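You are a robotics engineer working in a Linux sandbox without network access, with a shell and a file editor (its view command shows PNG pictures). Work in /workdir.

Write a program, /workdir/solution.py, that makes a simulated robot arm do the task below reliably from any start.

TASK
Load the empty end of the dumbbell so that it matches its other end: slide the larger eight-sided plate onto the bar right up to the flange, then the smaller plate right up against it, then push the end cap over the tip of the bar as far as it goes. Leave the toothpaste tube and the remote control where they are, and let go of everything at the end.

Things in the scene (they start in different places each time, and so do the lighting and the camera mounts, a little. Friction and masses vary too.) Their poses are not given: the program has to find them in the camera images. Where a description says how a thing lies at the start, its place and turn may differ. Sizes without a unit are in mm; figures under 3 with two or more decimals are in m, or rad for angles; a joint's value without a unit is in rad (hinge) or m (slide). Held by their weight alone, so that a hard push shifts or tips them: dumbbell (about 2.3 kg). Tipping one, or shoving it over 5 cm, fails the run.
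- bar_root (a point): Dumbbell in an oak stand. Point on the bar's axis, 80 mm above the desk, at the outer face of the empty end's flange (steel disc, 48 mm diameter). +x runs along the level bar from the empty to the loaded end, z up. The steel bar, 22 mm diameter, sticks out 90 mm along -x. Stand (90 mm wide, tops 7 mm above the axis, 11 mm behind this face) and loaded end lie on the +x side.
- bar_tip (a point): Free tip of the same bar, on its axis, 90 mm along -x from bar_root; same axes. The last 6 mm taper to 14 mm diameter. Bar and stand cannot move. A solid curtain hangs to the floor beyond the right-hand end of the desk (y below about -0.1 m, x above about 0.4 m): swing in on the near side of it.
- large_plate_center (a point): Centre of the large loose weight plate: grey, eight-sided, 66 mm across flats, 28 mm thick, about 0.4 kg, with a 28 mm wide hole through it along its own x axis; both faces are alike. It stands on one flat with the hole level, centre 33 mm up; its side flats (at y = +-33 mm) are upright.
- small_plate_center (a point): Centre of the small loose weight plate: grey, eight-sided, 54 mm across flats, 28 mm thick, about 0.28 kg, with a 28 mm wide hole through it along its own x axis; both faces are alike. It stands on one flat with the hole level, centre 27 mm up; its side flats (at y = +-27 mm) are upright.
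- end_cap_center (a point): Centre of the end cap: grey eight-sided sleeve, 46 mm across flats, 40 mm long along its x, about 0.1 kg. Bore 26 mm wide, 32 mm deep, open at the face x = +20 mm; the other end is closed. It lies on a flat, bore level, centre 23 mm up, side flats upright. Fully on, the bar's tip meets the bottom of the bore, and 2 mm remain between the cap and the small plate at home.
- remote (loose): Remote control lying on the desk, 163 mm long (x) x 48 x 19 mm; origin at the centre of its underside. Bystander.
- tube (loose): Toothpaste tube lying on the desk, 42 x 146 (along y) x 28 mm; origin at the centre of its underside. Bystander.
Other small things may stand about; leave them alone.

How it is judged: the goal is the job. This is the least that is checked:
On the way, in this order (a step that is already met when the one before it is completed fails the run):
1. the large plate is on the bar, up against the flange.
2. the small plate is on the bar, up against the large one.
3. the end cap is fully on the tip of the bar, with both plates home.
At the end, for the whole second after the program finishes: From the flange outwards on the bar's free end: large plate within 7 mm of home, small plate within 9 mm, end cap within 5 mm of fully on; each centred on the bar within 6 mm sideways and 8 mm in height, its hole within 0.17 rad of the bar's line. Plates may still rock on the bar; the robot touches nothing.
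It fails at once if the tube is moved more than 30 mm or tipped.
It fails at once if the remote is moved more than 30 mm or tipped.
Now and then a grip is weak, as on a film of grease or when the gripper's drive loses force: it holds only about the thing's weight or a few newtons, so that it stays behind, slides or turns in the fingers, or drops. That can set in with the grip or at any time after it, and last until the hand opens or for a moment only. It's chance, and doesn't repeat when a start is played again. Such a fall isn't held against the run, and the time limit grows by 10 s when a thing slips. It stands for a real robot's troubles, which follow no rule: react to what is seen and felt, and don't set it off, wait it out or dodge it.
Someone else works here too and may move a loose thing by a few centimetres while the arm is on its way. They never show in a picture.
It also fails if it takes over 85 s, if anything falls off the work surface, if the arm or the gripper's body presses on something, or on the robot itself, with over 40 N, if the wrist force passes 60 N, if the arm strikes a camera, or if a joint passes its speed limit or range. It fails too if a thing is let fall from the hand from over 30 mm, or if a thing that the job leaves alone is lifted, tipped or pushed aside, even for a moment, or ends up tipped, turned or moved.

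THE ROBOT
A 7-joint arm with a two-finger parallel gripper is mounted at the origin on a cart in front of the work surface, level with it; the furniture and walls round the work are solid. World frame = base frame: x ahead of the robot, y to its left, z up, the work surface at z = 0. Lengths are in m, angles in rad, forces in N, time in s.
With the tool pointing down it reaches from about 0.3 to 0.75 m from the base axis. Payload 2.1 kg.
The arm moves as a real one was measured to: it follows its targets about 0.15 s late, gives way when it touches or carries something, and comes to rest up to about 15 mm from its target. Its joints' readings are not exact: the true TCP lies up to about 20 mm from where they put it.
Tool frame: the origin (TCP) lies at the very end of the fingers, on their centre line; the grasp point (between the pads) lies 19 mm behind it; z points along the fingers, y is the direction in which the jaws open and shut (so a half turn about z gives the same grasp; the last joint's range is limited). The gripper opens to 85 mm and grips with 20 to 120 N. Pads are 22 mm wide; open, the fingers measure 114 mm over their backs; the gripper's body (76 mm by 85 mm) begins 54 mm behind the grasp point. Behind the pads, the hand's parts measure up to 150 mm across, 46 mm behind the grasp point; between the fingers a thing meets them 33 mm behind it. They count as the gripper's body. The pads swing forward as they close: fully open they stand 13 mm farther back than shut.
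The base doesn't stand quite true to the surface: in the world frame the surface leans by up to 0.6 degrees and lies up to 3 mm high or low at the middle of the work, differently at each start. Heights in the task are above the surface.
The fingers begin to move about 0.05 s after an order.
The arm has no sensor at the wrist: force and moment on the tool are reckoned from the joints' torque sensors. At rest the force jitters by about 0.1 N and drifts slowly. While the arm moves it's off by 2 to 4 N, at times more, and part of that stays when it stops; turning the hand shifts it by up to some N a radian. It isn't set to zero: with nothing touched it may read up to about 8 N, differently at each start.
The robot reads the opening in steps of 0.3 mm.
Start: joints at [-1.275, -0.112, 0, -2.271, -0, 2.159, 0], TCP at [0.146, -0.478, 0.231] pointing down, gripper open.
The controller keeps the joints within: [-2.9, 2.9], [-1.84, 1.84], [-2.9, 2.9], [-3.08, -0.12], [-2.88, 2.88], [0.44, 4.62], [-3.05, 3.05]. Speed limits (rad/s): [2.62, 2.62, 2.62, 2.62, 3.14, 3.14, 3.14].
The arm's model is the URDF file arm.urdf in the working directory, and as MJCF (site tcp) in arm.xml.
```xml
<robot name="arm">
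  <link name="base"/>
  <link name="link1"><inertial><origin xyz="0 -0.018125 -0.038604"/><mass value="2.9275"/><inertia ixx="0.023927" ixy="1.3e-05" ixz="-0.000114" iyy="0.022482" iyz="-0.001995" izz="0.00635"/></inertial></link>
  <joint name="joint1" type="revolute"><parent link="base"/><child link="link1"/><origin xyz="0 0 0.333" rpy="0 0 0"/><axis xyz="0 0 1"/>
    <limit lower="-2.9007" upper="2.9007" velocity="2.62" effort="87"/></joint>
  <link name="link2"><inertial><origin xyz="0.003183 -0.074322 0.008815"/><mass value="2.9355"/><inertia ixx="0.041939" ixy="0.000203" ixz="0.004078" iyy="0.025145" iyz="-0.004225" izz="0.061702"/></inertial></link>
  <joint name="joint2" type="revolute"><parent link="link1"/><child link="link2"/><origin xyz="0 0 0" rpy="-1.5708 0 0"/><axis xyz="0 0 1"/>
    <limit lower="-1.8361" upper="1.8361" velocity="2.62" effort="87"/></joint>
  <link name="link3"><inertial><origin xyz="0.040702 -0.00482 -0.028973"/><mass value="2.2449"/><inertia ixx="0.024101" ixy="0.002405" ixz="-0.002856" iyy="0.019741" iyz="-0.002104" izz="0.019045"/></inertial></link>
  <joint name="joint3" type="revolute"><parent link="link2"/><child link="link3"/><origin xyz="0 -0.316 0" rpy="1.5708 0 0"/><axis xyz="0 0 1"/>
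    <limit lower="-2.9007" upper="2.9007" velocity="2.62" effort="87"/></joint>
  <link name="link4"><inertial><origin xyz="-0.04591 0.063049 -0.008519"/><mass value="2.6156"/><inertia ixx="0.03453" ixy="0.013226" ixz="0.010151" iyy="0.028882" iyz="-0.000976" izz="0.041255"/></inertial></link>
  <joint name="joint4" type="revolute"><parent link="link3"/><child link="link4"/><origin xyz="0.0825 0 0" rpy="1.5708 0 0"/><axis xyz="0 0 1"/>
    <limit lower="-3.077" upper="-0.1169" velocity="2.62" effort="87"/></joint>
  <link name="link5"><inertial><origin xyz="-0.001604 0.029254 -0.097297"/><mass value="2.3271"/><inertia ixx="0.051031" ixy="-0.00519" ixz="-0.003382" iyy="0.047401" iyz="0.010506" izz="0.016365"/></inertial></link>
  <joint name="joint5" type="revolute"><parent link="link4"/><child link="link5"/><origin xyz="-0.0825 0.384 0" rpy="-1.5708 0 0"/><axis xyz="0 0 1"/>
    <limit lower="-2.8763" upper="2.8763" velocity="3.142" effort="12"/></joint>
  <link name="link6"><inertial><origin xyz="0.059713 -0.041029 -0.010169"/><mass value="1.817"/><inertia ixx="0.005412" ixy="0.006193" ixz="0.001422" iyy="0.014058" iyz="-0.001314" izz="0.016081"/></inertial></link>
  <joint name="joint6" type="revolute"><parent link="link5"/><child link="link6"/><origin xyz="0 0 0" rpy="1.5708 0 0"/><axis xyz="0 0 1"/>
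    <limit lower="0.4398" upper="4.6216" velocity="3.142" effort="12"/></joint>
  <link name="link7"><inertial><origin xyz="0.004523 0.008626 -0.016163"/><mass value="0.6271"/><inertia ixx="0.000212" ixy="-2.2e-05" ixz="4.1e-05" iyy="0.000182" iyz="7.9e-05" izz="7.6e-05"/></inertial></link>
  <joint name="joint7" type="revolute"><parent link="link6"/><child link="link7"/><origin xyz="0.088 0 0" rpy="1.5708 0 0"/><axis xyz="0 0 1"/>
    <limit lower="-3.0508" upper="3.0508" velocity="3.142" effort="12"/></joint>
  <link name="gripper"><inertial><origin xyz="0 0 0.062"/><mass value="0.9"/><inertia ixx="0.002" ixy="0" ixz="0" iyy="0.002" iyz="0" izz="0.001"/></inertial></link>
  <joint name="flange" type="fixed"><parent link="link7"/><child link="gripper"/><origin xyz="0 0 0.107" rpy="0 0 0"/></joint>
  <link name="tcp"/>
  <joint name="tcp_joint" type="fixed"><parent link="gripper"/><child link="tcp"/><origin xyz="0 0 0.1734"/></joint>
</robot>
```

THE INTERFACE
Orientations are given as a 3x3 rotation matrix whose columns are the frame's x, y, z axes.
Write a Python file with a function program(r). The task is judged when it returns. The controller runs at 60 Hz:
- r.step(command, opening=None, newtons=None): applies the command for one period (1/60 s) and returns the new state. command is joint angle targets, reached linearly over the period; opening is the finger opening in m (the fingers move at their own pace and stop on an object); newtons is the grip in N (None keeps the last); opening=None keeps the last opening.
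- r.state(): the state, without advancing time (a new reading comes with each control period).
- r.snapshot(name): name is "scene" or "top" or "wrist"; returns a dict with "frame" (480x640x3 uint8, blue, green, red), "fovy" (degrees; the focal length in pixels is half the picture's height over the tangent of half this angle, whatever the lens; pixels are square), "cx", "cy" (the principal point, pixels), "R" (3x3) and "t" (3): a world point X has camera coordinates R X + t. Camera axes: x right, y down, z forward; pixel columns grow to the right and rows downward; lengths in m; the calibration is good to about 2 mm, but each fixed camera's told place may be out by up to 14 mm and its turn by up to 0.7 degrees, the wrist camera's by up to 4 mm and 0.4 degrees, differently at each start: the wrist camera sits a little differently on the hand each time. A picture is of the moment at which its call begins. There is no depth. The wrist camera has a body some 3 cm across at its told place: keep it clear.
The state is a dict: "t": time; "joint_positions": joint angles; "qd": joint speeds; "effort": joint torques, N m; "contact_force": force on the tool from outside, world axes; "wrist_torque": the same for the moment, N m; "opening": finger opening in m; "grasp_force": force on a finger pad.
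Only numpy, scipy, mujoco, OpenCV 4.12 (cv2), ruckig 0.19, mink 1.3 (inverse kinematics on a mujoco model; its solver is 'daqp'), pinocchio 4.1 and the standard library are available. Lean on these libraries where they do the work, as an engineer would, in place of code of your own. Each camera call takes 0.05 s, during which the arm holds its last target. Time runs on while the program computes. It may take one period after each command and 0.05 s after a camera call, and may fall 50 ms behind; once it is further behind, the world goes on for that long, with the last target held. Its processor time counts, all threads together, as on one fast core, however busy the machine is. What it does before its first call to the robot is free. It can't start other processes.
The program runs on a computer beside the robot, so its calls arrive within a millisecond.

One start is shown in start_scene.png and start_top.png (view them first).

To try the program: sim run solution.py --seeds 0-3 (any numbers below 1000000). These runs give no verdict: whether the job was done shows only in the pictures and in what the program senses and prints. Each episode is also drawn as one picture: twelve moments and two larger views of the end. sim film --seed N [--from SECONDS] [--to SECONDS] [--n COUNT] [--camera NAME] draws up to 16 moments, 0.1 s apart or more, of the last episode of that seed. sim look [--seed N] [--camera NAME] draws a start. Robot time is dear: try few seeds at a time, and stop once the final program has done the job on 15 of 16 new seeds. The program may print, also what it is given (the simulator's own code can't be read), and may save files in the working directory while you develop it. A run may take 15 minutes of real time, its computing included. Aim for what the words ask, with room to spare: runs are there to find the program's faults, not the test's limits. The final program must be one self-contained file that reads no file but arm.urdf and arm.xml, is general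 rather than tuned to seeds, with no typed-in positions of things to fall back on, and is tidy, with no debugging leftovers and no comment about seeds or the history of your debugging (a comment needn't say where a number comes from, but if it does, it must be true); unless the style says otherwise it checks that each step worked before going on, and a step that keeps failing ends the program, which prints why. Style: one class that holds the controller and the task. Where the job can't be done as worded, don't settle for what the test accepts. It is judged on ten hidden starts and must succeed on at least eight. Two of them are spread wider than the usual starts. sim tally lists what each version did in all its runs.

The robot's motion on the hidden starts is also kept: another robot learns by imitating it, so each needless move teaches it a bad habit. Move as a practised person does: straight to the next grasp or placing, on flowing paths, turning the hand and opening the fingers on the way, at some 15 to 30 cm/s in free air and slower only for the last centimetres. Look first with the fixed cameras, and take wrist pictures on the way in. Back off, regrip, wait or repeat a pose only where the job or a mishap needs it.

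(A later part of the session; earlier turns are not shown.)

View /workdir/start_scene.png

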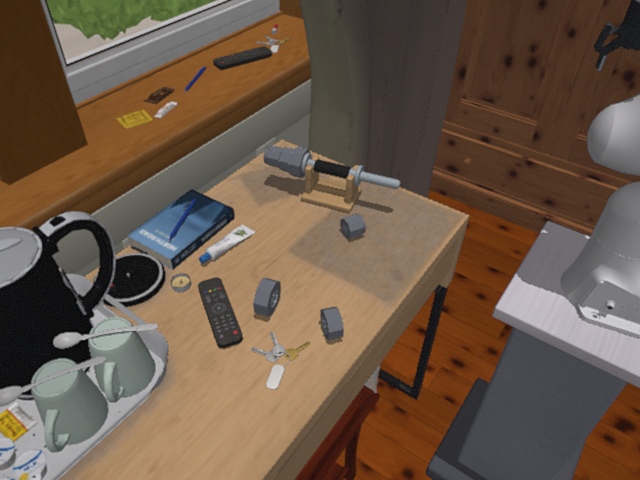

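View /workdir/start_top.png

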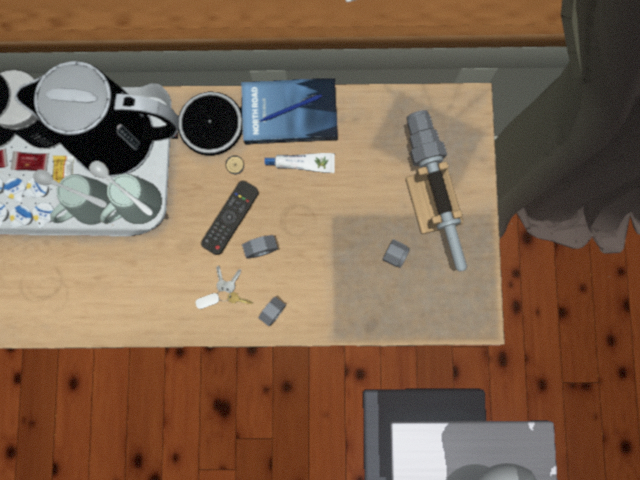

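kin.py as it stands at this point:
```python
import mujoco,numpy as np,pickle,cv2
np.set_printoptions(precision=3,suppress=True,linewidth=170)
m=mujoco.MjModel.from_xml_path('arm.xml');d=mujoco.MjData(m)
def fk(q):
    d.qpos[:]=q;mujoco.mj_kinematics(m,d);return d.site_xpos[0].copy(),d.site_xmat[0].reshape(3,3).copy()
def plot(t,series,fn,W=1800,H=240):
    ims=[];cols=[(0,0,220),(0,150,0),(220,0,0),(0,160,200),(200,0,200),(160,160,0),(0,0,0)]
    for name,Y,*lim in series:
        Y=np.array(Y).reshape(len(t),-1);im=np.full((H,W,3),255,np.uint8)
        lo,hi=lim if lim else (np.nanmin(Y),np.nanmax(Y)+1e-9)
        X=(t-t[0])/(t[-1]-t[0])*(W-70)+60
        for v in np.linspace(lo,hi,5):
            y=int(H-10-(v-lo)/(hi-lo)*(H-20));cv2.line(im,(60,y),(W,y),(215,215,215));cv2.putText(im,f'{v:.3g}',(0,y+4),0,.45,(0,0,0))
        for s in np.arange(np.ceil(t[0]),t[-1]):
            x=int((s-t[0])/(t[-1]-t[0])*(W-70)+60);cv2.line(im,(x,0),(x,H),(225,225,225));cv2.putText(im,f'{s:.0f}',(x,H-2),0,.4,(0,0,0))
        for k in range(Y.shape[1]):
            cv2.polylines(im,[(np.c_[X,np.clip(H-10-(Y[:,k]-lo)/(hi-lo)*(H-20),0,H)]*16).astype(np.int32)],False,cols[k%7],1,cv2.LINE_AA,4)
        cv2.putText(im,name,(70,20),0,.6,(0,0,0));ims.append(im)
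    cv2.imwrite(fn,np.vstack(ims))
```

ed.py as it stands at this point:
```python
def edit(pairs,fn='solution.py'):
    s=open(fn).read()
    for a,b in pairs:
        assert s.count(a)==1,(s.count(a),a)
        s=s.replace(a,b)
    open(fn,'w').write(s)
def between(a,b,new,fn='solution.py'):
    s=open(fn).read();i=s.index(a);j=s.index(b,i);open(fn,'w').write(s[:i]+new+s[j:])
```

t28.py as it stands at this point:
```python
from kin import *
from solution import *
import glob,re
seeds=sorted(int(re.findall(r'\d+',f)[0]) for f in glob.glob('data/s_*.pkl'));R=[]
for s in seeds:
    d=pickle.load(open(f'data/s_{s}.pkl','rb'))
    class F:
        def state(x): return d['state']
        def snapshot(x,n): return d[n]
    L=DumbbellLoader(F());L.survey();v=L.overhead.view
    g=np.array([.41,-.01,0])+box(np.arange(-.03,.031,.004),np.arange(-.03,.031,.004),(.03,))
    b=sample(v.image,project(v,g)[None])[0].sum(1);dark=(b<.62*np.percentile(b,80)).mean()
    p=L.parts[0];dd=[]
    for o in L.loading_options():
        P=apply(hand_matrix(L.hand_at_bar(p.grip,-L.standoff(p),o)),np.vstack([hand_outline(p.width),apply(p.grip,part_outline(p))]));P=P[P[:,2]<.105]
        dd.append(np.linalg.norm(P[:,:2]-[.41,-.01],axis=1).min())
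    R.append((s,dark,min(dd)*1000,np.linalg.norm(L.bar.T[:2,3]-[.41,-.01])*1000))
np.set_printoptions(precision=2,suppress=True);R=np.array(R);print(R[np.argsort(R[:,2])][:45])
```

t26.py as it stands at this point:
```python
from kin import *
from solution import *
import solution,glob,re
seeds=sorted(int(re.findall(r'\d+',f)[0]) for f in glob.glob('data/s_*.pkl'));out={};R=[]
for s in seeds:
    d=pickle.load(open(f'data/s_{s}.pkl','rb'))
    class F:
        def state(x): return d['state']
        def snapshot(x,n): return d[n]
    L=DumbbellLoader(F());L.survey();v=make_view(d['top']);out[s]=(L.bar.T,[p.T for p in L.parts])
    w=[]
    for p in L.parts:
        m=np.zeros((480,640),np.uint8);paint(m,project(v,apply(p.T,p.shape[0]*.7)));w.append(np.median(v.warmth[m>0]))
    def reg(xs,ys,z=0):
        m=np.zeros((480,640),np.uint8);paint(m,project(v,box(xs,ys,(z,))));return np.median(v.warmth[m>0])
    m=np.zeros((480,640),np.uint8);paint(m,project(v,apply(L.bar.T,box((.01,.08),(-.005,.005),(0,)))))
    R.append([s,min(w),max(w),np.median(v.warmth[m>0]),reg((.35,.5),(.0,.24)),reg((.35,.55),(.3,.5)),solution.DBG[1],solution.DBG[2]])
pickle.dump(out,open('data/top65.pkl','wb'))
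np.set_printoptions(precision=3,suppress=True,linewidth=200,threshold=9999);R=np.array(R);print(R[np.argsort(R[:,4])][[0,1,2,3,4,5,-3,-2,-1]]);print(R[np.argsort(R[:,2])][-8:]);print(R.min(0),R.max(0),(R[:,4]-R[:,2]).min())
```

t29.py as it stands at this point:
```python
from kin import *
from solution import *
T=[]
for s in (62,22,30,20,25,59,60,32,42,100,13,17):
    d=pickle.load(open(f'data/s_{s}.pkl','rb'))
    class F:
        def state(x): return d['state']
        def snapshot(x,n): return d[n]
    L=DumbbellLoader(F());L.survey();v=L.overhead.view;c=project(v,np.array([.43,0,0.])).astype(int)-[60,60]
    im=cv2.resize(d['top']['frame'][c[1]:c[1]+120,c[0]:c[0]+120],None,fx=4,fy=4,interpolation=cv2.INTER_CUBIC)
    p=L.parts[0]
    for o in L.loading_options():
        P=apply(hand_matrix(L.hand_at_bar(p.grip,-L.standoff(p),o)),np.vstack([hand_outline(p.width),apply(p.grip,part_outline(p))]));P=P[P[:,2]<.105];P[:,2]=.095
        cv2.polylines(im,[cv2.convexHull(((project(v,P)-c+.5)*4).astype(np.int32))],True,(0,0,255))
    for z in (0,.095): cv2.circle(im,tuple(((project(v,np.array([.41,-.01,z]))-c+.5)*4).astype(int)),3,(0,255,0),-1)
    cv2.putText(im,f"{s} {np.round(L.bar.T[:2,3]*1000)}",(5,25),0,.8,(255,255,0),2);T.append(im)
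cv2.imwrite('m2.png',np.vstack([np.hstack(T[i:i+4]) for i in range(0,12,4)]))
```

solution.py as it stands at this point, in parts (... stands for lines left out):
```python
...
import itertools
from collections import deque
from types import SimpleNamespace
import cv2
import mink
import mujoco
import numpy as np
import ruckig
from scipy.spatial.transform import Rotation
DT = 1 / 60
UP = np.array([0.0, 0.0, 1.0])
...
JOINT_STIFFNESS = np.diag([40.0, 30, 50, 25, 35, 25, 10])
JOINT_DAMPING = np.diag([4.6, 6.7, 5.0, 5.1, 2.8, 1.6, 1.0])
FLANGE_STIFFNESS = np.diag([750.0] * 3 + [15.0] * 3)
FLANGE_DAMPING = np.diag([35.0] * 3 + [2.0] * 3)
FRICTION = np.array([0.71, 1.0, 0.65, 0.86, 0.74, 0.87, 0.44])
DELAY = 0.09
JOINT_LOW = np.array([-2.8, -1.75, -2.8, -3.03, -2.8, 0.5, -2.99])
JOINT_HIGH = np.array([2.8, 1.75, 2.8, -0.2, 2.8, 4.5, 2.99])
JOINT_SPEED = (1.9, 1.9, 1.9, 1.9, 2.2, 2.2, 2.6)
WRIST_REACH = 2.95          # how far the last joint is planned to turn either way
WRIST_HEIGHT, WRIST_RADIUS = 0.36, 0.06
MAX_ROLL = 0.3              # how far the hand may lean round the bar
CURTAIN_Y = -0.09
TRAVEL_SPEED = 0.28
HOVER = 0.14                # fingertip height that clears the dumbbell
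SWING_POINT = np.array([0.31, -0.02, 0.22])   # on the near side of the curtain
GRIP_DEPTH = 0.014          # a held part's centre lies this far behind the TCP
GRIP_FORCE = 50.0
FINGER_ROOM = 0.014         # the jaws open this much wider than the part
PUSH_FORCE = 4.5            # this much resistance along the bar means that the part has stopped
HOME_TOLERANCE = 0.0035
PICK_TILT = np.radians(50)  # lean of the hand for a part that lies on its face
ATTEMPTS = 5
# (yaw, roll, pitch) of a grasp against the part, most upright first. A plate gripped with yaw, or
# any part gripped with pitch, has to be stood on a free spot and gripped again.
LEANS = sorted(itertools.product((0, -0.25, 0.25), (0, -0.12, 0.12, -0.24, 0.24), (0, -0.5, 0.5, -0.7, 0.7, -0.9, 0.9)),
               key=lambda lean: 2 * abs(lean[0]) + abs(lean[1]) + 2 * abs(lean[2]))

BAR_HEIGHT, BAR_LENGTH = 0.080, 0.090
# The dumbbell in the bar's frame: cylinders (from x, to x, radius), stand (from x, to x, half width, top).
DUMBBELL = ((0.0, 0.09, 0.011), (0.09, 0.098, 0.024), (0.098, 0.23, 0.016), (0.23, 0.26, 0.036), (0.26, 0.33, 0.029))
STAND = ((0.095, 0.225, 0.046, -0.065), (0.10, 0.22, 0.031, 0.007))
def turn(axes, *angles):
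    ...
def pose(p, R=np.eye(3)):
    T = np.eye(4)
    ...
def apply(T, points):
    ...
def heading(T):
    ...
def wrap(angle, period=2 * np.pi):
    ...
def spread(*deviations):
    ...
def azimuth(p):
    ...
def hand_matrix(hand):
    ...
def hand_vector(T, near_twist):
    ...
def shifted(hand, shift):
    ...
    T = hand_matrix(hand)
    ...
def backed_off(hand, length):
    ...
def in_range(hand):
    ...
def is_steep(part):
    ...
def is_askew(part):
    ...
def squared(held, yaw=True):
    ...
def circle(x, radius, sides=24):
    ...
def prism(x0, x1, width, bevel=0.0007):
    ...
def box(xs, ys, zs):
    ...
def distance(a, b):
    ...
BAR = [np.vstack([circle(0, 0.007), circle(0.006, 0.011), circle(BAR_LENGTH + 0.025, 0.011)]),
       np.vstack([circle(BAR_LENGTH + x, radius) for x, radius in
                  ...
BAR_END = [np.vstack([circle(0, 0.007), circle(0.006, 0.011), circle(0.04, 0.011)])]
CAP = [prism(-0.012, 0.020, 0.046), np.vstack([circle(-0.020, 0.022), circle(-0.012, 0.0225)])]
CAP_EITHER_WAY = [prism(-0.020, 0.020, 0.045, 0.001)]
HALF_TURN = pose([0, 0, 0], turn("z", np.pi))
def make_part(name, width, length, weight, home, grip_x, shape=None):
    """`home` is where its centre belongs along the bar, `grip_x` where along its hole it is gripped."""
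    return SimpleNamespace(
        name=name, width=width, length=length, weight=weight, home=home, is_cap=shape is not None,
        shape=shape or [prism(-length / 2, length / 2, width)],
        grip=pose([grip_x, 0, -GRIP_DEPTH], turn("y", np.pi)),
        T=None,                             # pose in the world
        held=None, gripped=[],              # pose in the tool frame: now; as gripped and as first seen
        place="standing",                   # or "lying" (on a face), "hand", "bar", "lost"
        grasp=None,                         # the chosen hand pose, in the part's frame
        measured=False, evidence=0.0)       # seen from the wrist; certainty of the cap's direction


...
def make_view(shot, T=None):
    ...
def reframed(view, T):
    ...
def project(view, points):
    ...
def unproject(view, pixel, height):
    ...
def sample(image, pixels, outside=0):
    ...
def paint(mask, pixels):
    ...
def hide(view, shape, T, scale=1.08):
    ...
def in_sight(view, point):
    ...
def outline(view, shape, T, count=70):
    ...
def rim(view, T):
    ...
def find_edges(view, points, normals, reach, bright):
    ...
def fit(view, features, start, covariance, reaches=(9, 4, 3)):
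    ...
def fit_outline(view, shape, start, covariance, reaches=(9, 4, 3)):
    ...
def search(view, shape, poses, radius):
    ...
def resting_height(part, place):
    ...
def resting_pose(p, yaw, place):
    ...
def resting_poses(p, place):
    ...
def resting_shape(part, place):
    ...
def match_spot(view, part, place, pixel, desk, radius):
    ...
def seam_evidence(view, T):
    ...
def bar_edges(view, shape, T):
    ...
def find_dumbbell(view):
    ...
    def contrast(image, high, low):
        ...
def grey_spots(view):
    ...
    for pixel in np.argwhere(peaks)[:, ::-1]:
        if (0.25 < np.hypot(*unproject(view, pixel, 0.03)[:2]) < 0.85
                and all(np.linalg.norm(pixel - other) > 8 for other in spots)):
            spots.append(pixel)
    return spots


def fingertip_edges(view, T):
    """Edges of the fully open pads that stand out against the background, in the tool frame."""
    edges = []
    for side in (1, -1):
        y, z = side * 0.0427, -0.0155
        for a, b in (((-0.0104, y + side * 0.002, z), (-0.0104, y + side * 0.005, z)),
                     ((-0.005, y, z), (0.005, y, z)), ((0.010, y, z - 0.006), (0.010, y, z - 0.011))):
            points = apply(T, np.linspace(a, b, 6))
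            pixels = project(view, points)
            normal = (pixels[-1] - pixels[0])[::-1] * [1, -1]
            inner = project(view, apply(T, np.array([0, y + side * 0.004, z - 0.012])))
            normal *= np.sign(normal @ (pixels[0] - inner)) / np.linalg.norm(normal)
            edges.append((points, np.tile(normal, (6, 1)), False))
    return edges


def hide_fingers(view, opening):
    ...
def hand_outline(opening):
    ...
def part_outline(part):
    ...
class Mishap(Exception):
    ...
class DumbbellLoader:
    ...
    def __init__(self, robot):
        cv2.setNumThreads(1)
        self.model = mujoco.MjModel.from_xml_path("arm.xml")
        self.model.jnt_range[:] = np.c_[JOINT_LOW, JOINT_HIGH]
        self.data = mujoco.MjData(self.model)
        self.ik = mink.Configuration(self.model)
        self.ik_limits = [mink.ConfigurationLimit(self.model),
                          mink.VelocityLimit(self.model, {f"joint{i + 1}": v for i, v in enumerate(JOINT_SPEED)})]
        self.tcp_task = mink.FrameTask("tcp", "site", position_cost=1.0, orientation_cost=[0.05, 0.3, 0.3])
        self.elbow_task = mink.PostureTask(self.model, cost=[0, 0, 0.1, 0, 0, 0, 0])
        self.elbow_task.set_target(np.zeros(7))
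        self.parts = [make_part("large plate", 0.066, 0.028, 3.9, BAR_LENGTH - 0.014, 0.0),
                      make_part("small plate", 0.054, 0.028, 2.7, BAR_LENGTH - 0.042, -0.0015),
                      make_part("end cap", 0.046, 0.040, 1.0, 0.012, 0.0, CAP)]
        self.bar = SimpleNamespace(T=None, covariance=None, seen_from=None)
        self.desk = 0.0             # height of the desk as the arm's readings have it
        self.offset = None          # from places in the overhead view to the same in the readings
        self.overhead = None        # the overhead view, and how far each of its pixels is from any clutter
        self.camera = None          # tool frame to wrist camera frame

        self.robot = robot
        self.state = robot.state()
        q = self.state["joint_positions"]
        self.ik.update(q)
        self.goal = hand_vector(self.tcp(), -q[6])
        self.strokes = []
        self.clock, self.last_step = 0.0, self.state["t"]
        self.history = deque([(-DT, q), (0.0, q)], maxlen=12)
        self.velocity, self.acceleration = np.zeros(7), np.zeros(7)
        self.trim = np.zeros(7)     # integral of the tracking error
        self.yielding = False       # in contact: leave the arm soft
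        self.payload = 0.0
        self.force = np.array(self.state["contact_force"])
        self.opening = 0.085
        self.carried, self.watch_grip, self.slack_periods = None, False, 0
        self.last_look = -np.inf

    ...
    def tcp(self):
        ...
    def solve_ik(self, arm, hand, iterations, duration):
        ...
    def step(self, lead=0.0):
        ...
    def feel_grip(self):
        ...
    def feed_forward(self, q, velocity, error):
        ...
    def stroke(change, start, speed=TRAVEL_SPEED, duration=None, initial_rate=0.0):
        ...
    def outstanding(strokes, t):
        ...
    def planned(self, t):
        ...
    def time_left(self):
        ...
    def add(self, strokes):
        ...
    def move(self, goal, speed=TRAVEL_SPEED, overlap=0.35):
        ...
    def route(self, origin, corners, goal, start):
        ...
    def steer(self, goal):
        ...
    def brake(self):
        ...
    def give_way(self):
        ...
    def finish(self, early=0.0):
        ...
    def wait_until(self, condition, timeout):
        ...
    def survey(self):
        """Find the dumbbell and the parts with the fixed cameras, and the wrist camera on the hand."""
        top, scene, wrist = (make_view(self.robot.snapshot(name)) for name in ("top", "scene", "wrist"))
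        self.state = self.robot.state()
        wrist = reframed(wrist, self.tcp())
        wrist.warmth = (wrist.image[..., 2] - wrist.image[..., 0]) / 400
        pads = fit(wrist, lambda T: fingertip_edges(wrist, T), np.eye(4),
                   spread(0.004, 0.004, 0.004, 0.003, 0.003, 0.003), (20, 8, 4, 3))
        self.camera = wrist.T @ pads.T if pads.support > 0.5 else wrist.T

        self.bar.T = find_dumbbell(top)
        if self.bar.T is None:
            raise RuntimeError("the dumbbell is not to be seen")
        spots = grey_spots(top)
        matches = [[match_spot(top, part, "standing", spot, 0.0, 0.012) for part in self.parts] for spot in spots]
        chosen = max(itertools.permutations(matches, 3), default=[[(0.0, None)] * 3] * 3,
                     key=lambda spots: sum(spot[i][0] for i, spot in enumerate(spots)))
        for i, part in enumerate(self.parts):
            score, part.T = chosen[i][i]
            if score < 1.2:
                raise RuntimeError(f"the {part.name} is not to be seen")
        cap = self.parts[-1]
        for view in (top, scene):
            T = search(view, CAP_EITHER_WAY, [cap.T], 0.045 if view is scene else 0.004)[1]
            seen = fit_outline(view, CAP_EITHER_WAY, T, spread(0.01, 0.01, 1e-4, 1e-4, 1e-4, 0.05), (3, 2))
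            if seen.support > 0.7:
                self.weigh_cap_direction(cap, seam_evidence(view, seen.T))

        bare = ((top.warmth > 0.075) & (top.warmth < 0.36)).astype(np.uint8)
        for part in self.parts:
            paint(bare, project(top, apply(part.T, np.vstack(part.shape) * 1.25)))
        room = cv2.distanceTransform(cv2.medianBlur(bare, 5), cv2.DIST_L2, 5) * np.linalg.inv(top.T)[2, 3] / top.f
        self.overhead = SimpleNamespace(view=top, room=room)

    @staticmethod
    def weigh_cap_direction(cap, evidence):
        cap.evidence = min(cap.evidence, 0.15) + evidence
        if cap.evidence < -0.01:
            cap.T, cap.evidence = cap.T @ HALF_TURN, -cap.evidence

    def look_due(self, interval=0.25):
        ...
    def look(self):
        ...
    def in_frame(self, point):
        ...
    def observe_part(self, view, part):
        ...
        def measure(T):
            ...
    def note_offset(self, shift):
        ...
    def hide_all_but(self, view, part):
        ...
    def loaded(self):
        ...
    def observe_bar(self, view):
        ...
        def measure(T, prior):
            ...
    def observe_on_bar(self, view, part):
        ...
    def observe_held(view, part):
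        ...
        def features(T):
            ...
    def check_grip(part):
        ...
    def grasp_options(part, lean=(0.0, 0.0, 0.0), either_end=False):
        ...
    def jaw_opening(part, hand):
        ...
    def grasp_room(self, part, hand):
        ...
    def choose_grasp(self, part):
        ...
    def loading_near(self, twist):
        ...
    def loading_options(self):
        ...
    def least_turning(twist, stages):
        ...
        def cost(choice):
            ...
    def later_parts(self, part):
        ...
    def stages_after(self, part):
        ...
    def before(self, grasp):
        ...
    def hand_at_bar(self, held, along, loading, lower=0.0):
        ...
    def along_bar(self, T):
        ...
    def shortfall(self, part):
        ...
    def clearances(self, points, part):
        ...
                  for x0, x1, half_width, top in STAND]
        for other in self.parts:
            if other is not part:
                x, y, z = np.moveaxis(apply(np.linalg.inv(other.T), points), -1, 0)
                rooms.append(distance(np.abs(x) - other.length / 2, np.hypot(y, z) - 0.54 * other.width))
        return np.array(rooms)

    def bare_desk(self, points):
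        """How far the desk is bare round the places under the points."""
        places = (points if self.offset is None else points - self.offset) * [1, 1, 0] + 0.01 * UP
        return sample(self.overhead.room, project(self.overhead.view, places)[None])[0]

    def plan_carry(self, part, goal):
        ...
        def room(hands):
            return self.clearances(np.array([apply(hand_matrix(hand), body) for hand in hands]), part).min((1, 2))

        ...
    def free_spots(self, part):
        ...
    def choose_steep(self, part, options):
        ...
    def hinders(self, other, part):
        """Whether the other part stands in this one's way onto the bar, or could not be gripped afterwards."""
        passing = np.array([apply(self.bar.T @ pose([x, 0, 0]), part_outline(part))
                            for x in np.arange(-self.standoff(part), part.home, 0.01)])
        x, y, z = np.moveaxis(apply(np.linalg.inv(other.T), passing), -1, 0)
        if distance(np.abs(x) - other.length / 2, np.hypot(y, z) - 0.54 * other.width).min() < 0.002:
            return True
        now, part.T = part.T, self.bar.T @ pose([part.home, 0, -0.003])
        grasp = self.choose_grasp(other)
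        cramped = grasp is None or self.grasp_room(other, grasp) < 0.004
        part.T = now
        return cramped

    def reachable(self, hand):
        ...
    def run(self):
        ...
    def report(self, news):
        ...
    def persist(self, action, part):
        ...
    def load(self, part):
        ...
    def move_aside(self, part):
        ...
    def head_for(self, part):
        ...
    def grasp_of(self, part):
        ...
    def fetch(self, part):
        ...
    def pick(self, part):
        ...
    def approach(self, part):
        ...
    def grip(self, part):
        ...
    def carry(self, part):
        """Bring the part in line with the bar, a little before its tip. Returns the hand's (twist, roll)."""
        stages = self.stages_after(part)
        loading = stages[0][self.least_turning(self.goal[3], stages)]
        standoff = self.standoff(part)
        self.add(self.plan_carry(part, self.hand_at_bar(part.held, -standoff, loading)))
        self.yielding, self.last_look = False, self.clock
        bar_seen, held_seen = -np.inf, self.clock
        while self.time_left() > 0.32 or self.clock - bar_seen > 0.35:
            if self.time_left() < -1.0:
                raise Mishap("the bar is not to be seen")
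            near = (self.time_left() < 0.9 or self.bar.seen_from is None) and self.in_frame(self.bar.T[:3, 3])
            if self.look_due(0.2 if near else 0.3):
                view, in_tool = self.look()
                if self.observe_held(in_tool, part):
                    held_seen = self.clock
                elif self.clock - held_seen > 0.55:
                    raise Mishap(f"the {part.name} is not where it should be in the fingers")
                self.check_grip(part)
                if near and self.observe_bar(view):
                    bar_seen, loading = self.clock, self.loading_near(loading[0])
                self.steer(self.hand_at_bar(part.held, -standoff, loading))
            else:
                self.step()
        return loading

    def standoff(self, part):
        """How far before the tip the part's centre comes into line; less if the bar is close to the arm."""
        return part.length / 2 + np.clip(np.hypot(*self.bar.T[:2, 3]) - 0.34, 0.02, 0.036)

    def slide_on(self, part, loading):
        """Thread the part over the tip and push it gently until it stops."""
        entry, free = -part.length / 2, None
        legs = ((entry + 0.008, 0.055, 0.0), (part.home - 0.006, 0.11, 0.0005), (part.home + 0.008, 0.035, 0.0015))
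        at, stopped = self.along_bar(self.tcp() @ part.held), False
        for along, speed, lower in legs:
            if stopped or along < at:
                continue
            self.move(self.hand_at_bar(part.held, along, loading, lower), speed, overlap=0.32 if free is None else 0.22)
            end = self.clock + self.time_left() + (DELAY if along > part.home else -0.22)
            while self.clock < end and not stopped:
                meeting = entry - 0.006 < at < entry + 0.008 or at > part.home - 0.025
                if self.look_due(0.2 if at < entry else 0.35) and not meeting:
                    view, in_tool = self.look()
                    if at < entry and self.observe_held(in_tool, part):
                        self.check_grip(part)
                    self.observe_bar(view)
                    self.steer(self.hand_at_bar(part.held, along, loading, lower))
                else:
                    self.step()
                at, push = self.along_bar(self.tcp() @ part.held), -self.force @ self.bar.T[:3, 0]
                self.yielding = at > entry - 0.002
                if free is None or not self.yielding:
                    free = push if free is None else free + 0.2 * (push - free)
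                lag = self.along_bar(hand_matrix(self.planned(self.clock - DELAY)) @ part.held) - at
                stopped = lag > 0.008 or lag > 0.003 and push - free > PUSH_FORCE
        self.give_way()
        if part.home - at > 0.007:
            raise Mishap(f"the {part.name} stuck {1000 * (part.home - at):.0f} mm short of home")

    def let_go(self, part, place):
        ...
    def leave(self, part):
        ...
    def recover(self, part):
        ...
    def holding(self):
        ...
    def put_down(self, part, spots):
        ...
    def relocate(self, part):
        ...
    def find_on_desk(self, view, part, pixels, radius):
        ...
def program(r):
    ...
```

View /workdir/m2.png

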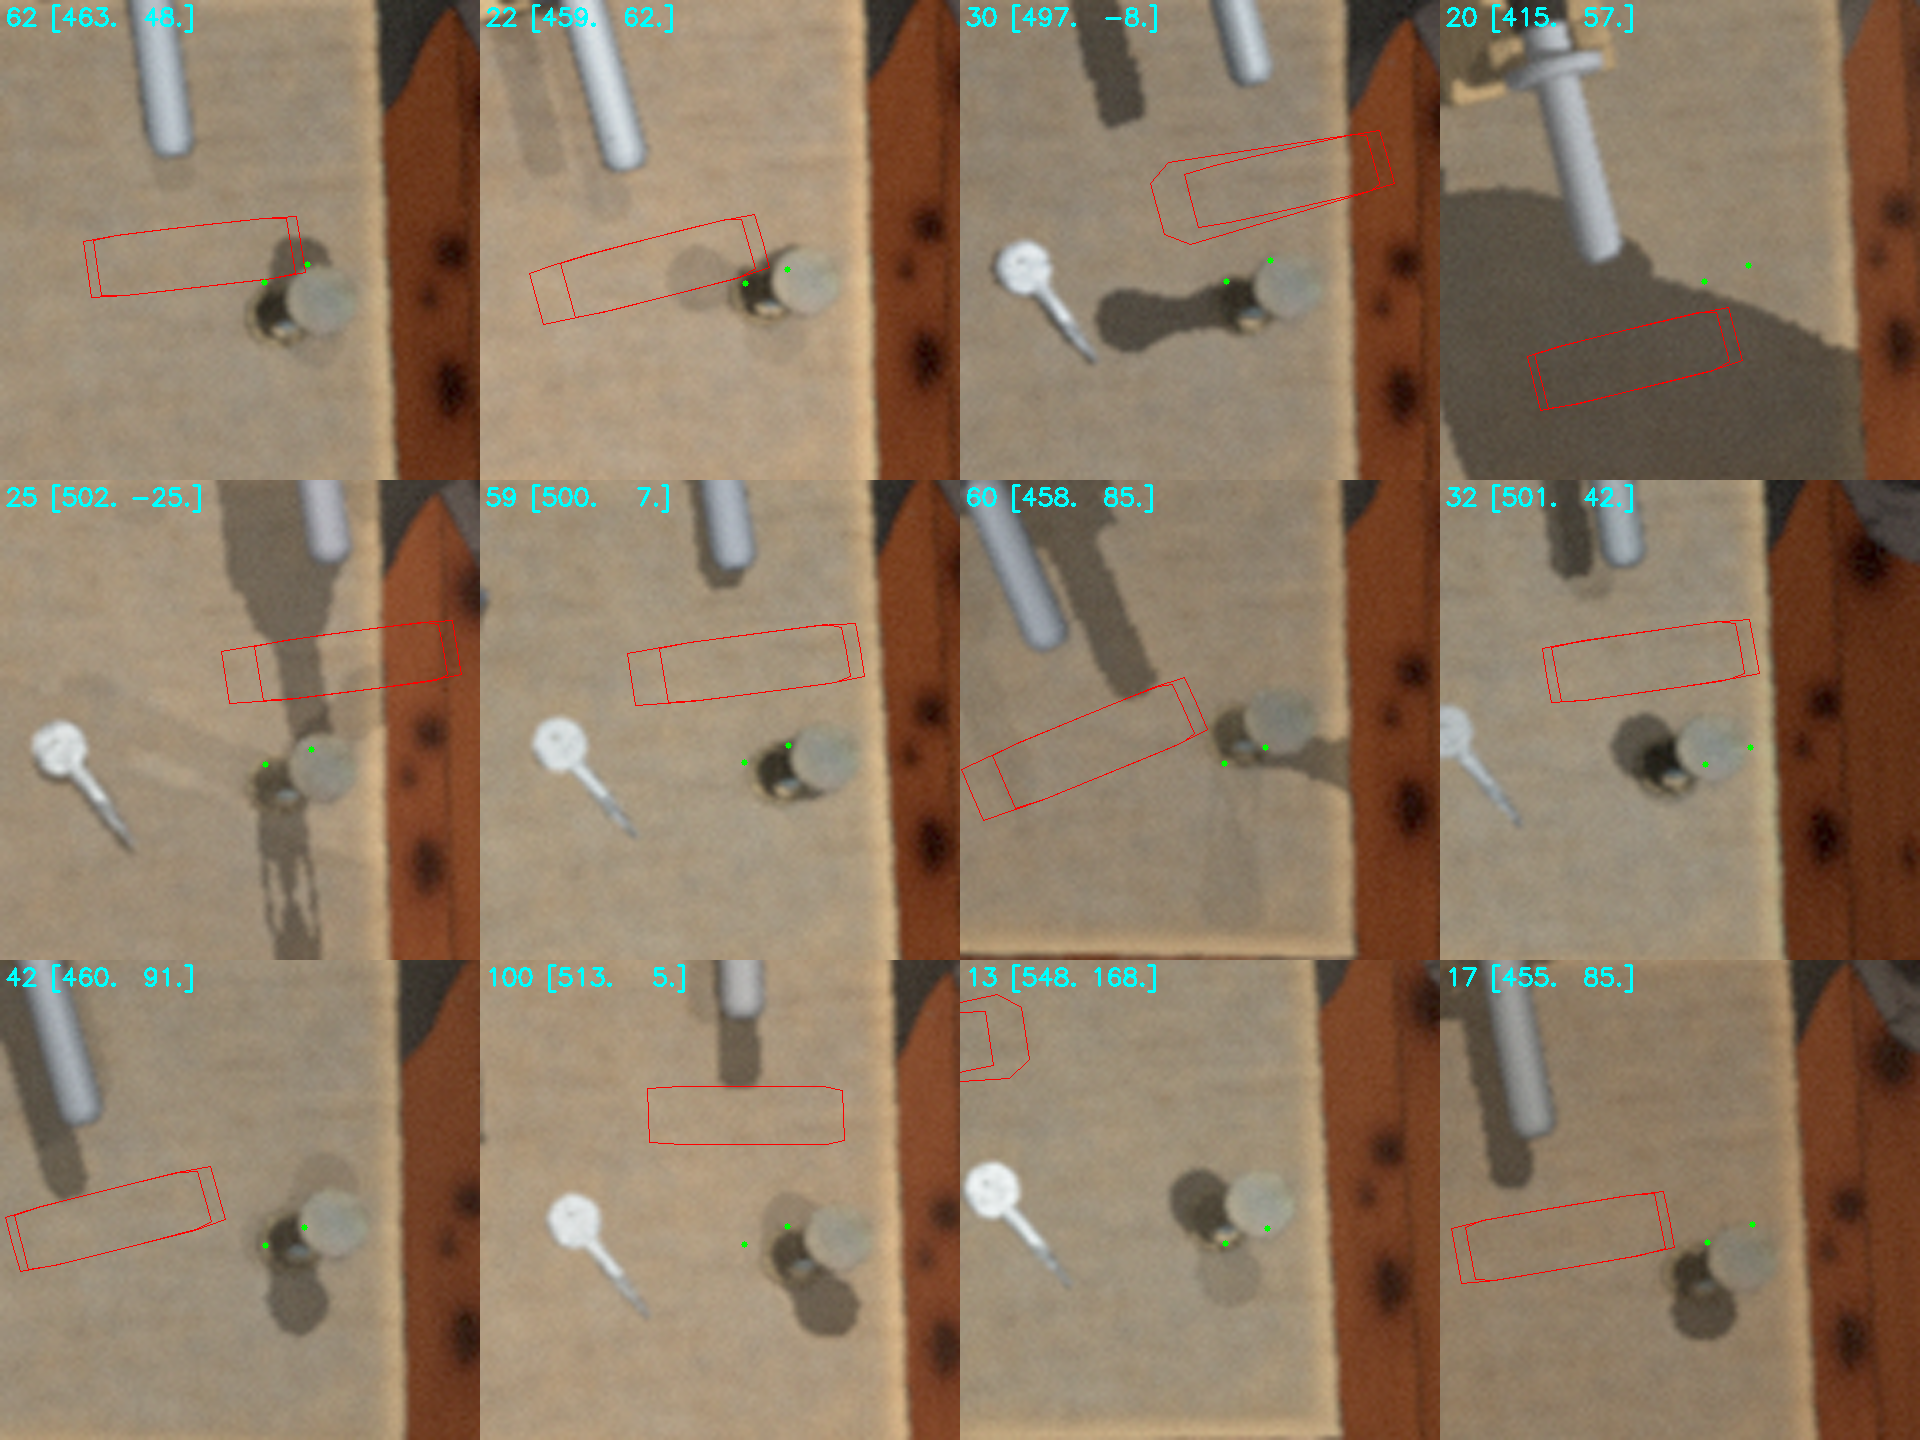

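```bash
cd /workdir && cat > t30.py <<'E'
from kin import *
from solution import *
import glob,re
seeds=sorted(int(re.findall(r'\d+',f)[0]) for f in glob.glob('data/s_*.pkl'));top65=pickle.load(open('data/top65.pkl','rb'));T=[]
for s in seeds:
    d=pickle.load(open(f'data/s_{s}.pkl','rb'));v=make_view(d['top']);sc=make_view(d['scene']);bar,parts=top65[s]
    c=project(v,np.array([.43,.04,0.])).astype(int)-[70,50]
    w=np.uint8(np.clip(v.warmth,-.05,.2)*1000+50);D=cv2.medianBlur(w,41).astype(int)-cv2.blur(w,(3,3))
    a=np.uint8(np.clip(D*2.5,0,255))[c[1]:c[1]+100,c[0]:c[0]+140];a=cv2.cvtColor(a,8);a[a[...,0]>100]=(0,0,255)
    c2=project(sc,np.array([.42,.04,0.03])).astype(int)-[70,50]
    t=np.hstack([a,d['scene']['frame'][c2[1]:c2[1]+100,c2[0]:c2[0]+140]]);cv2.putText(t,str(s),(2,14),0,.5,(255,255,0));T.append(t)
while len(T)%7: T.append(T[0]*0)
cv2.imwrite('m2.png',np.vstack([np.hstack(T[i:i+7]) for i in range(0,len(T),7)]))
E
python t30.py
```

View /workdir/m2.png

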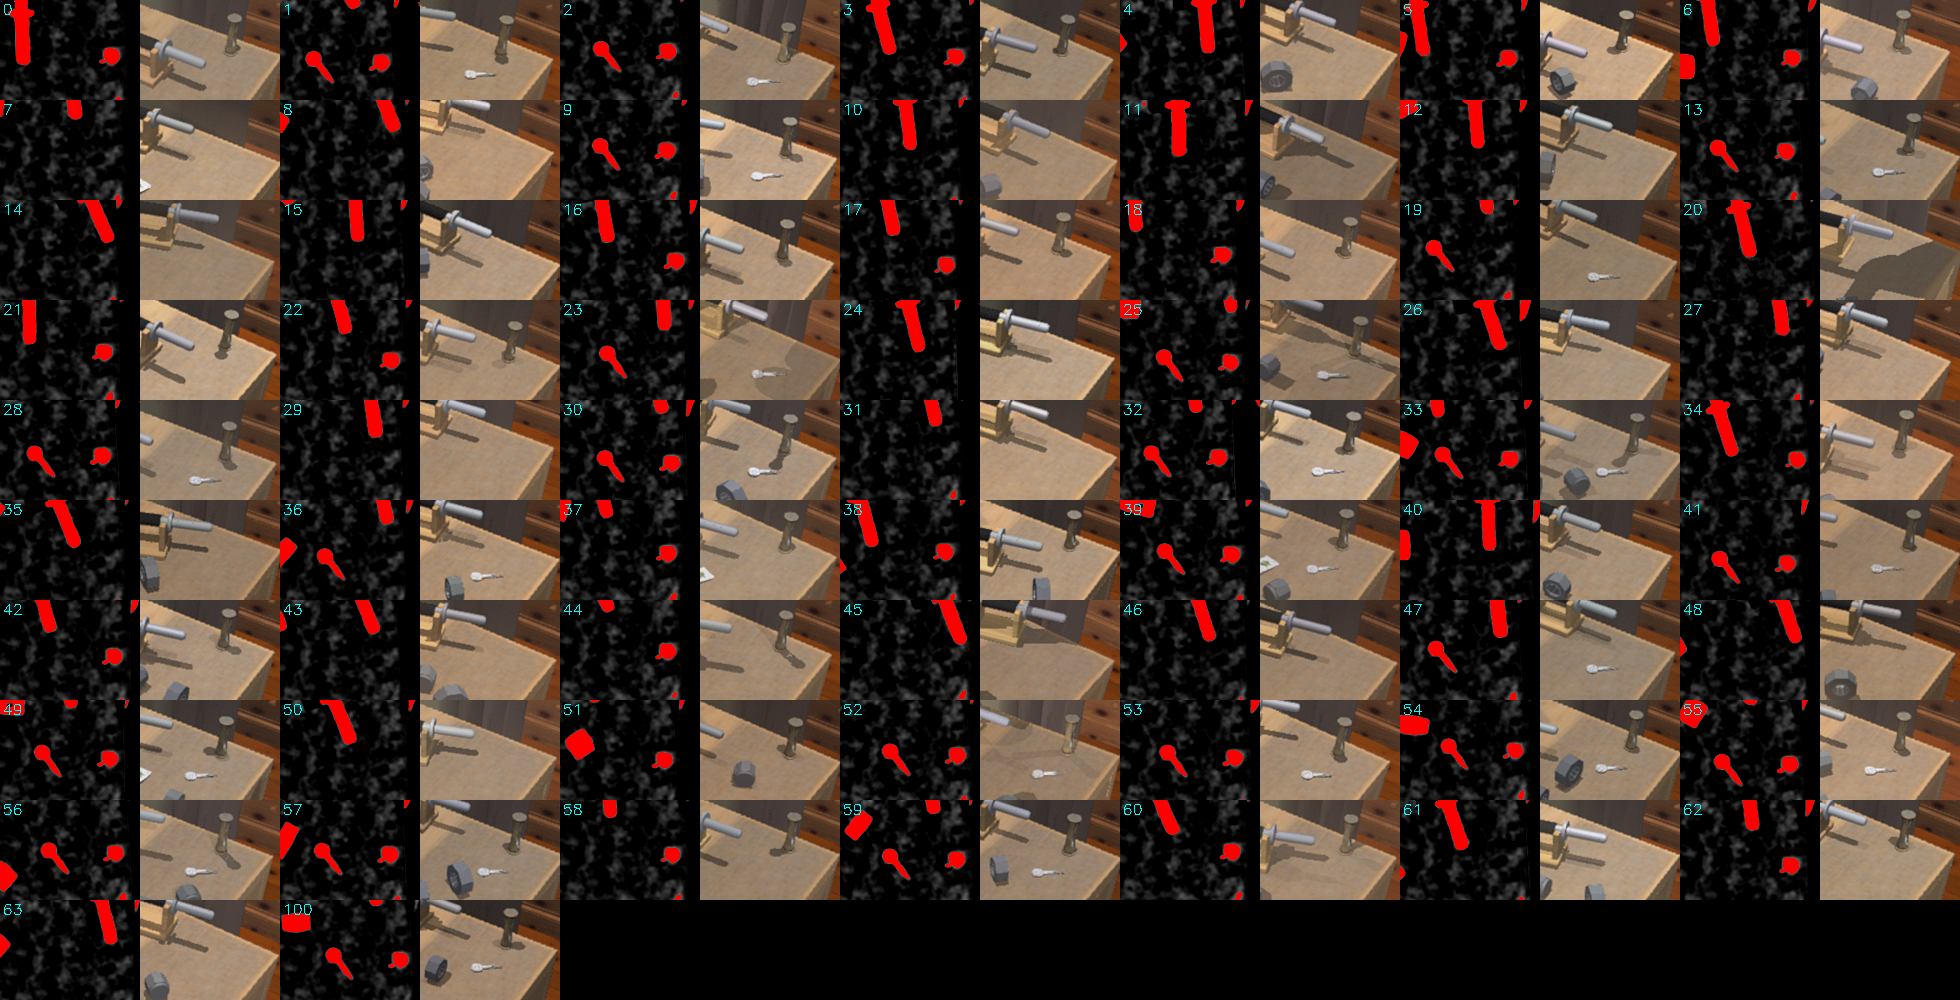

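```bash
cd /workdir && python - <<'E'
from ed import *
between("    def standoff(self","    def slide_on","")
s=open('solution.py').read().replace("self.standoff(part)","part.standoff");open('solution.py','w').write(s)
edit([("def fingertip_edges(",'''def upright_things(view):
    """(Top centre, radius) of things in an overhead view that may stand tall, their plan being compact."""
    warmth = np.uint8(np.clip(view.warmth, -0.05, 0.2) * 1000 + 50)
    unlike_desk = np.uint8(cv2.subtract(cv2.medianBlur(warmth, 41), cv2.blur(warmth, (3, 3))) > 40)
    depth = cv2.distanceTransform(unlike_desk, cv2.DIST_L2, 5)
    pixel_size = (np.linalg.inv(view.T)[2, 3] - POST_HEIGHT) / view.f
    things = []
    for contour in cv2.findContours(unlike_desk, cv2.RETR_LIST, cv2.CHAIN_APPROX_SIMPLE)[0]:
        x, y, width, height = cv2.boundingRect(contour)
        _, radius, _, at = cv2.minMaxLoc(depth[y:y + height, x:x + width])
        if radius * pixel_size > 0.01 and radius < 1.1 * cv2.minEnclosingCircle(contour)[1] < 2 * radius:
            things.append((unproject(view, np.add(at, (x, y)), POST_HEIGHT), radius * pixel_size + 0.002))
    return things


def fingertip_edges('''),
("ATTEMPTS = 5\n","""POST_HEIGHT = 0.10          # height assumed for small things that stand near the bar's tip
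GAPS = np.linspace(0.036, 0.016, 6)   # between the tip and a part that comes into line, best first
ATTEMPTS = 5
"""),
("""        measured=False, evidence=0.0) ""","""        standoff=None,                      # how far before the tip its centre comes into line
        measured=False, evidence=0.0) """),
("""        self.desk = 0.0   ""","""        self.posts = []             # (top centre in the bar's frame, radius) of bystanders near the tip
        self.desk = 0.0   """),
("""        self.overhead = SimpleNamespace(view=top, room=room)
""","""        self.overhead = SimpleNamespace(view=top, room=room)
        for centre, radius in upright_things(top):
            known = any(np.linalg.norm((centre - part.T[:3, 3])[:2]) < 0.045 for part in self.parts)
            local = apply(np.linalg.inv(self.bar.T), centre)
            if not known and local[0] < 0.02 and np.linalg.norm(local) < 0.2:
                self.posts.append((local, radius))
        for part in self.parts:
            part.standoff = self.choose_standoff(part)
"""),
('''    def bare_desk(self''','''    def post_clearances(self, points):
        """Room between each point and each bystander near the tip (first axis)."""
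        local = apply(np.linalg.inv(self.bar.T), points)
        rooms = [distance(np.linalg.norm(local[..., :2] - top[:2], axis=-1) - radius, local[..., 2] - top[2])
                 for top, radius in self.posts]
        return np.reshape(rooms, (-1, *points.shape[:-1]))

    def choose_standoff(self, part):
        """The usual distance before the tip, or less if the arm's base or a bystander is near."""
        body = np.vstack([part_outline(part), apply(np.linalg.inv(part.grip), hand_outline(part.width))])
        for gap in GAPS:
            points = apply(self.bar.T @ pose([-gap - part.length / 2, 0, 0]), body)
            if np.hypot(*self.bar.T[:2, 3]) - gap > 0.335 and (self.post_clearances(points) > 0.02).all():
                break
        return gap + part.length / 2

    def bare_desk(self'''),
("""            return self.clearances(np.array([apply(hand_matrix(hand), body) for hand in hands]), part).min((1, 2))
""","""            points = np.array([apply(hand_matrix(hand), body) for hand in hands])
            return np.vstack([self.clearances(points, part), self.post_clearances(points)]).min((1, 2))
"""),
("""        standoff = part.standoff
        self.add(self.plan_carry(part, self.hand_at_bar(part.held, -standoff, loading)))
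""","""        self.add(self.plan_carry(part, self.hand_at_bar(part.held, -part.standoff, loading)))
"""),
("self.steer(self.hand_at_bar(part.held, -standoff, loading))","self.steer(self.hand_at_bar(part.held, -part.standoff, loading))"),
("""        while self.time_left() > 0.32 or self.clock - bar_seen > 0.35:
""","""        head_start = np.interp(part.standoff - part.length / 2, GAPS[[-1, 0]], (0.0, 0.32))  # for sliding on
        while self.time_left() > head_start or self.clock - bar_seen > 0.35:
"""),
])
E
cat > t31.py <<'E'
from kin import *
from solution import *
import glob,re,time
np.set_printoptions(precision=0,suppress=True)
seeds=sorted(int(re.findall(r'\d+',f)[0]) for f in glob.glob('data/s_*.pkl'))
for s in seeds:
    d=pickle.load(open(f'data/s_{s}.pkl','rb'))
    class F:
        def state(x): return d['state']
        def snapshot(x,n): return d[n]
    L=DumbbellLoader(F());t0=time.process_time();L.survey();dt=time.process_time()-t0;msg=[];L.bar.seen_from=np.eye(4)
    if not L.posts: print(s,end=', ');continue
    for p in L.parts:
        g=L.choose_grasp(p)
        if g is None: continue
        L.goal=g;p.held=p.grip;st=L.stages_after(p);lo=st[0][L.least_turning(g[3],st)];goal=L.hand_at_bar(p.grip,-p.standoff,lo)
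        S=L.plan_carry(p,goal);body=np.vstack([apply(p.held,part_outline(p)),hand_outline(p.width)])
        H=[goal-L.outstanding(S,t) for t in np.linspace(0,max(x.end for x in S),80)];P=np.array([apply(hand_matrix(h),body) for h in H])
        msg.append(f"gap {1000*(p.standoff-p.length/2):.0f} post {1000*L.post_clearances(P).min():.0f} bar {1000*L.clearances(P,p)[0].min():.0f} z {1000*max(h[2] for h in H):.0f}")
        L.goal=goal;p.T=L.bar.T@pose([p.home,0,-.003])
    print('\n',s,[(apply(L.bar.T,c)[:2]*1000,round(r*1000)) for c,r in L.posts],*msg,sep=' | ',end='  ')
print(dt)
E
python t31.py
```

```text

 | 0 | [(array([413., -15.]), 16)] | gap 36 post 97 bar 34 z 106 | gap 36 post 102 bar 18 z 66 | gap 36 post 108 bar 35 z 66  
 | 1 | [(array([400.,   4.]), 15)] | gap 36 post 36 bar 30 z 66 | gap 36 post 35 bar 15 z 66 | gap 36 post 23 bar 32 z 66  
 | 2 | [(array([418., -14.]), 16)] | gap 36 post 45 bar 34 z 86 | gap 36 post 46 bar 13 z 86 | gap 36 post 37 bar 26 z 66  
 | 3 | [(array([409., -26.]), 15)] | gap 36 post 36 bar 25 z 86 | gap 36 post 41 bar 30 z 66 | gap 36 post 44 bar 24 z 66  4, 
 | 5 | [(array([403., -12.]), 15)] | gap 36 post 79 bar 22 z 66 | gap 36 post 89 bar 35 z 66  
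 | 6 | [(array([411., -22.]), 15)] | gap 36 post 55 bar 18 z 86 | gap 36 post 61 bar 33 z 106 | gap 36 post 65 bar 16 z 86  7, 8, 
 | 9 | [(array([421., -10.]), 16)] | gap 36 post 64 bar 17 z 66 | gap 36 post 62 bar 33 z 66 | gap 36 post 56 bar 24 z 66  10, 11, 12, 13, 14, 15, 
 | 16 | [(array([401., -26.]), 15)] | gap 36 post 51 bar 34 z 66 | gap 36 post 56 bar 34 z 66 | gap 36 post 59 bar 35 z 66  
 | 17 | [(array([394.,  -5.]), 15)] | gap 28 post 25 bar 27 z 106 | gap 36 post 26 bar 36 z 66 | gap 36 post 29 bar 20 z 66  
 | 18 | [(array([412.,  -1.]), 15)] | gap 36 post 63 bar 22 z 87 | gap 36 post 69 bar 32 z 87 | gap 36 post 91 bar 36 z 66  19, 20, 
 | 21 | [(array([420.,  -6.]), 16)] | gap 36 post 67 bar 36 z 86 | gap 36 post 72 bar 36 z 66 | gap 36 post 77 bar 35 z 66  
 | 22 | [(array([404., -19.]), 16)] | gap 16 post 19 bar 15 z 126 | gap 16 post 19 bar 14 z 106 | gap 16 post 17 bar 14 z 66  23, 24, 
 | 25 | [(array([400., -16.]), 15)] | gap 36 post 20 bar 34 z 66 | gap 36 post 20 bar 25 z 66 | gap 24 post 20 bar 19 z 66  26, 27, 
 | 28 | [(array([408.,   0.]), 16)] | gap 36 post 68 bar 15 z 127 | gap 36 post 71 bar 28 z 67 | gap 36 post 71 bar 36 z 67  29, 
 | 30 | [(array([398., -18.]), 15)] | gap 36 post 17 bar 34 z 67 | gap 36 post 20 bar 35 z 67 | gap 24 post 20 bar 23 z 67  31, 
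 | 32 | [(array([409.,   7.]), 16)] | gap 32 post 21 bar 19 z 66 | gap 32 post 21 bar 30 z 66 | gap 20 post 20 bar 20 z 66  
 | 33 | [(array([406., -16.]), 16)] | gap 36 post 62 bar 27 z 86 | gap 36 post 66 bar 35 z 86 | gap 36 post 68 bar 33 z 66  
 | 34 | [(array([403., -27.]), 15)] | gap 36 post 35 bar 31 z 106 | gap 36 post 39 bar 31 z 66 | gap 36 post 43 bar 34 z 66  35, 36, 
 | 37 | [(array([419., -12.]), 16)] | gap 36 post 31 bar 28 z 66 | gap 36 post 33 bar 29 z 66 | gap 36 post 45 bar 36 z 66  
 | 38 | [(array([418.,  -3.]), 15)] | gap 36 post 39 bar 16 z 106 | gap 36 post 45 bar 31 z 66 | gap 36 post 48 bar 32 z 66  
 | 39 | [(array([412., -21.]), 16)] | gap 36 post 48 bar 21 z 66 | gap 36 post 47 bar 35 z 66 | gap 36 post 39 bar 36 z 66  40, 
 | 41 | [(array([397., -10.]), 15)] | gap 36 post 82 bar 29 z 66 | gap 36 post 81 bar 33 z 66 | gap 36 post 78 bar 34 z 66  
 | 42 | [(array([411., -25.]), 15)] | gap 36 post 42 bar 28 z 66 | gap 36 post 46 bar 34 z 66 | gap 36 post 48 bar 35 z 66  43, 
 | 44 | [(array([420., -12.]), 16)] | gap 36 post 37 bar 29 z 66 | gap 36 post 38 bar 33 z 66 | gap 36 post 36 bar 26 z 66  45, 46, 47, 48, 
 | 49 | [(array([407., -14.]), 15)] | gap 36 post 33 bar 13 z 66 | gap 36 post 31 bar 27 z 66 | gap 36 post 25 bar 34 z 66  50, 
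 | 51 | [(array([401.,  -4.]), 15)] | gap 36 post 76 bar 35 z 66 | gap 36 post 79 bar 36 z 66 | gap 36 post 74 bar 32 z 66  
 | 52 | [(array([412., -29.]), 15)] | gap 36 post 42 bar 36 z 66 | gap 36 post 44 bar 28 z 66 | gap 36 post 42 bar 25 z 66  
 | 53 | [(array([411., -25.]), 15)] | gap 36 post 30 bar 17 z 66 | gap 36 post 29 bar 33 z 66 | gap 36 post 17 bar 35 z 66  
 | 54 | [(array([422., -27.]), 15)] | gap 36 post 98 bar 36 z 66 | gap 36 post 99 bar 28 z 66 | gap 36 post 97 bar 36 z 66  
 | 55 | [(array([392., -13.]), 16)] | gap 36 post 43 bar 30 z 86 | gap 36 post 42 bar 32 z 66 | gap 36 post 42 bar 22 z 66  
 | 56 | [(array([417., -25.]), 15)] | gap 36 post 55 bar 27 z 66 | gap 36 post 52 bar 34 z 66 | gap 36 post 44 bar 36 z 67  
 | 57 | [(array([411., -14.]), 16)] | gap 36 post 39 bar 33 z 66 | gap 36 post 40 bar 24 z 66 | gap 36 post 28 bar 34 z 66  
 | 58 | [(array([417., -21.]), 15)] | gap 36 post 28 bar 27 z 66 | gap 36 post 32 bar 31 z 66 | gap 36 post 34 bar 24 z 66  
 | 59 | [(array([403., -28.]), 16)] | gap 36 post 20 bar 31 z 86 | gap 32 post 23 bar 13 z 66 | gap 20 post 23 bar 18 z 66  
 | 60 | [(array([422., -18.]), 16)] | gap 28 post 20 bar 22 z 66 | gap 36 post 20 bar 32 z 66 | gap 36 post 22 bar 25 z 66  61, 
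 | 62 | [(array([392., -17.]), 16)] | gap 16 post 18 bar 16 z 66 | gap 16 post 19 bar 13 z 66 | gap 16 post 16 bar 14 z 66  63, 
 | 100 | [(array([404., -35.]), 15)] | gap 36 post 30 bar 35 z 106 | gap 36 post 29 bar 29 z 66 | gap 36 post 21 bar 18 z 66  0.7147154780000022
```

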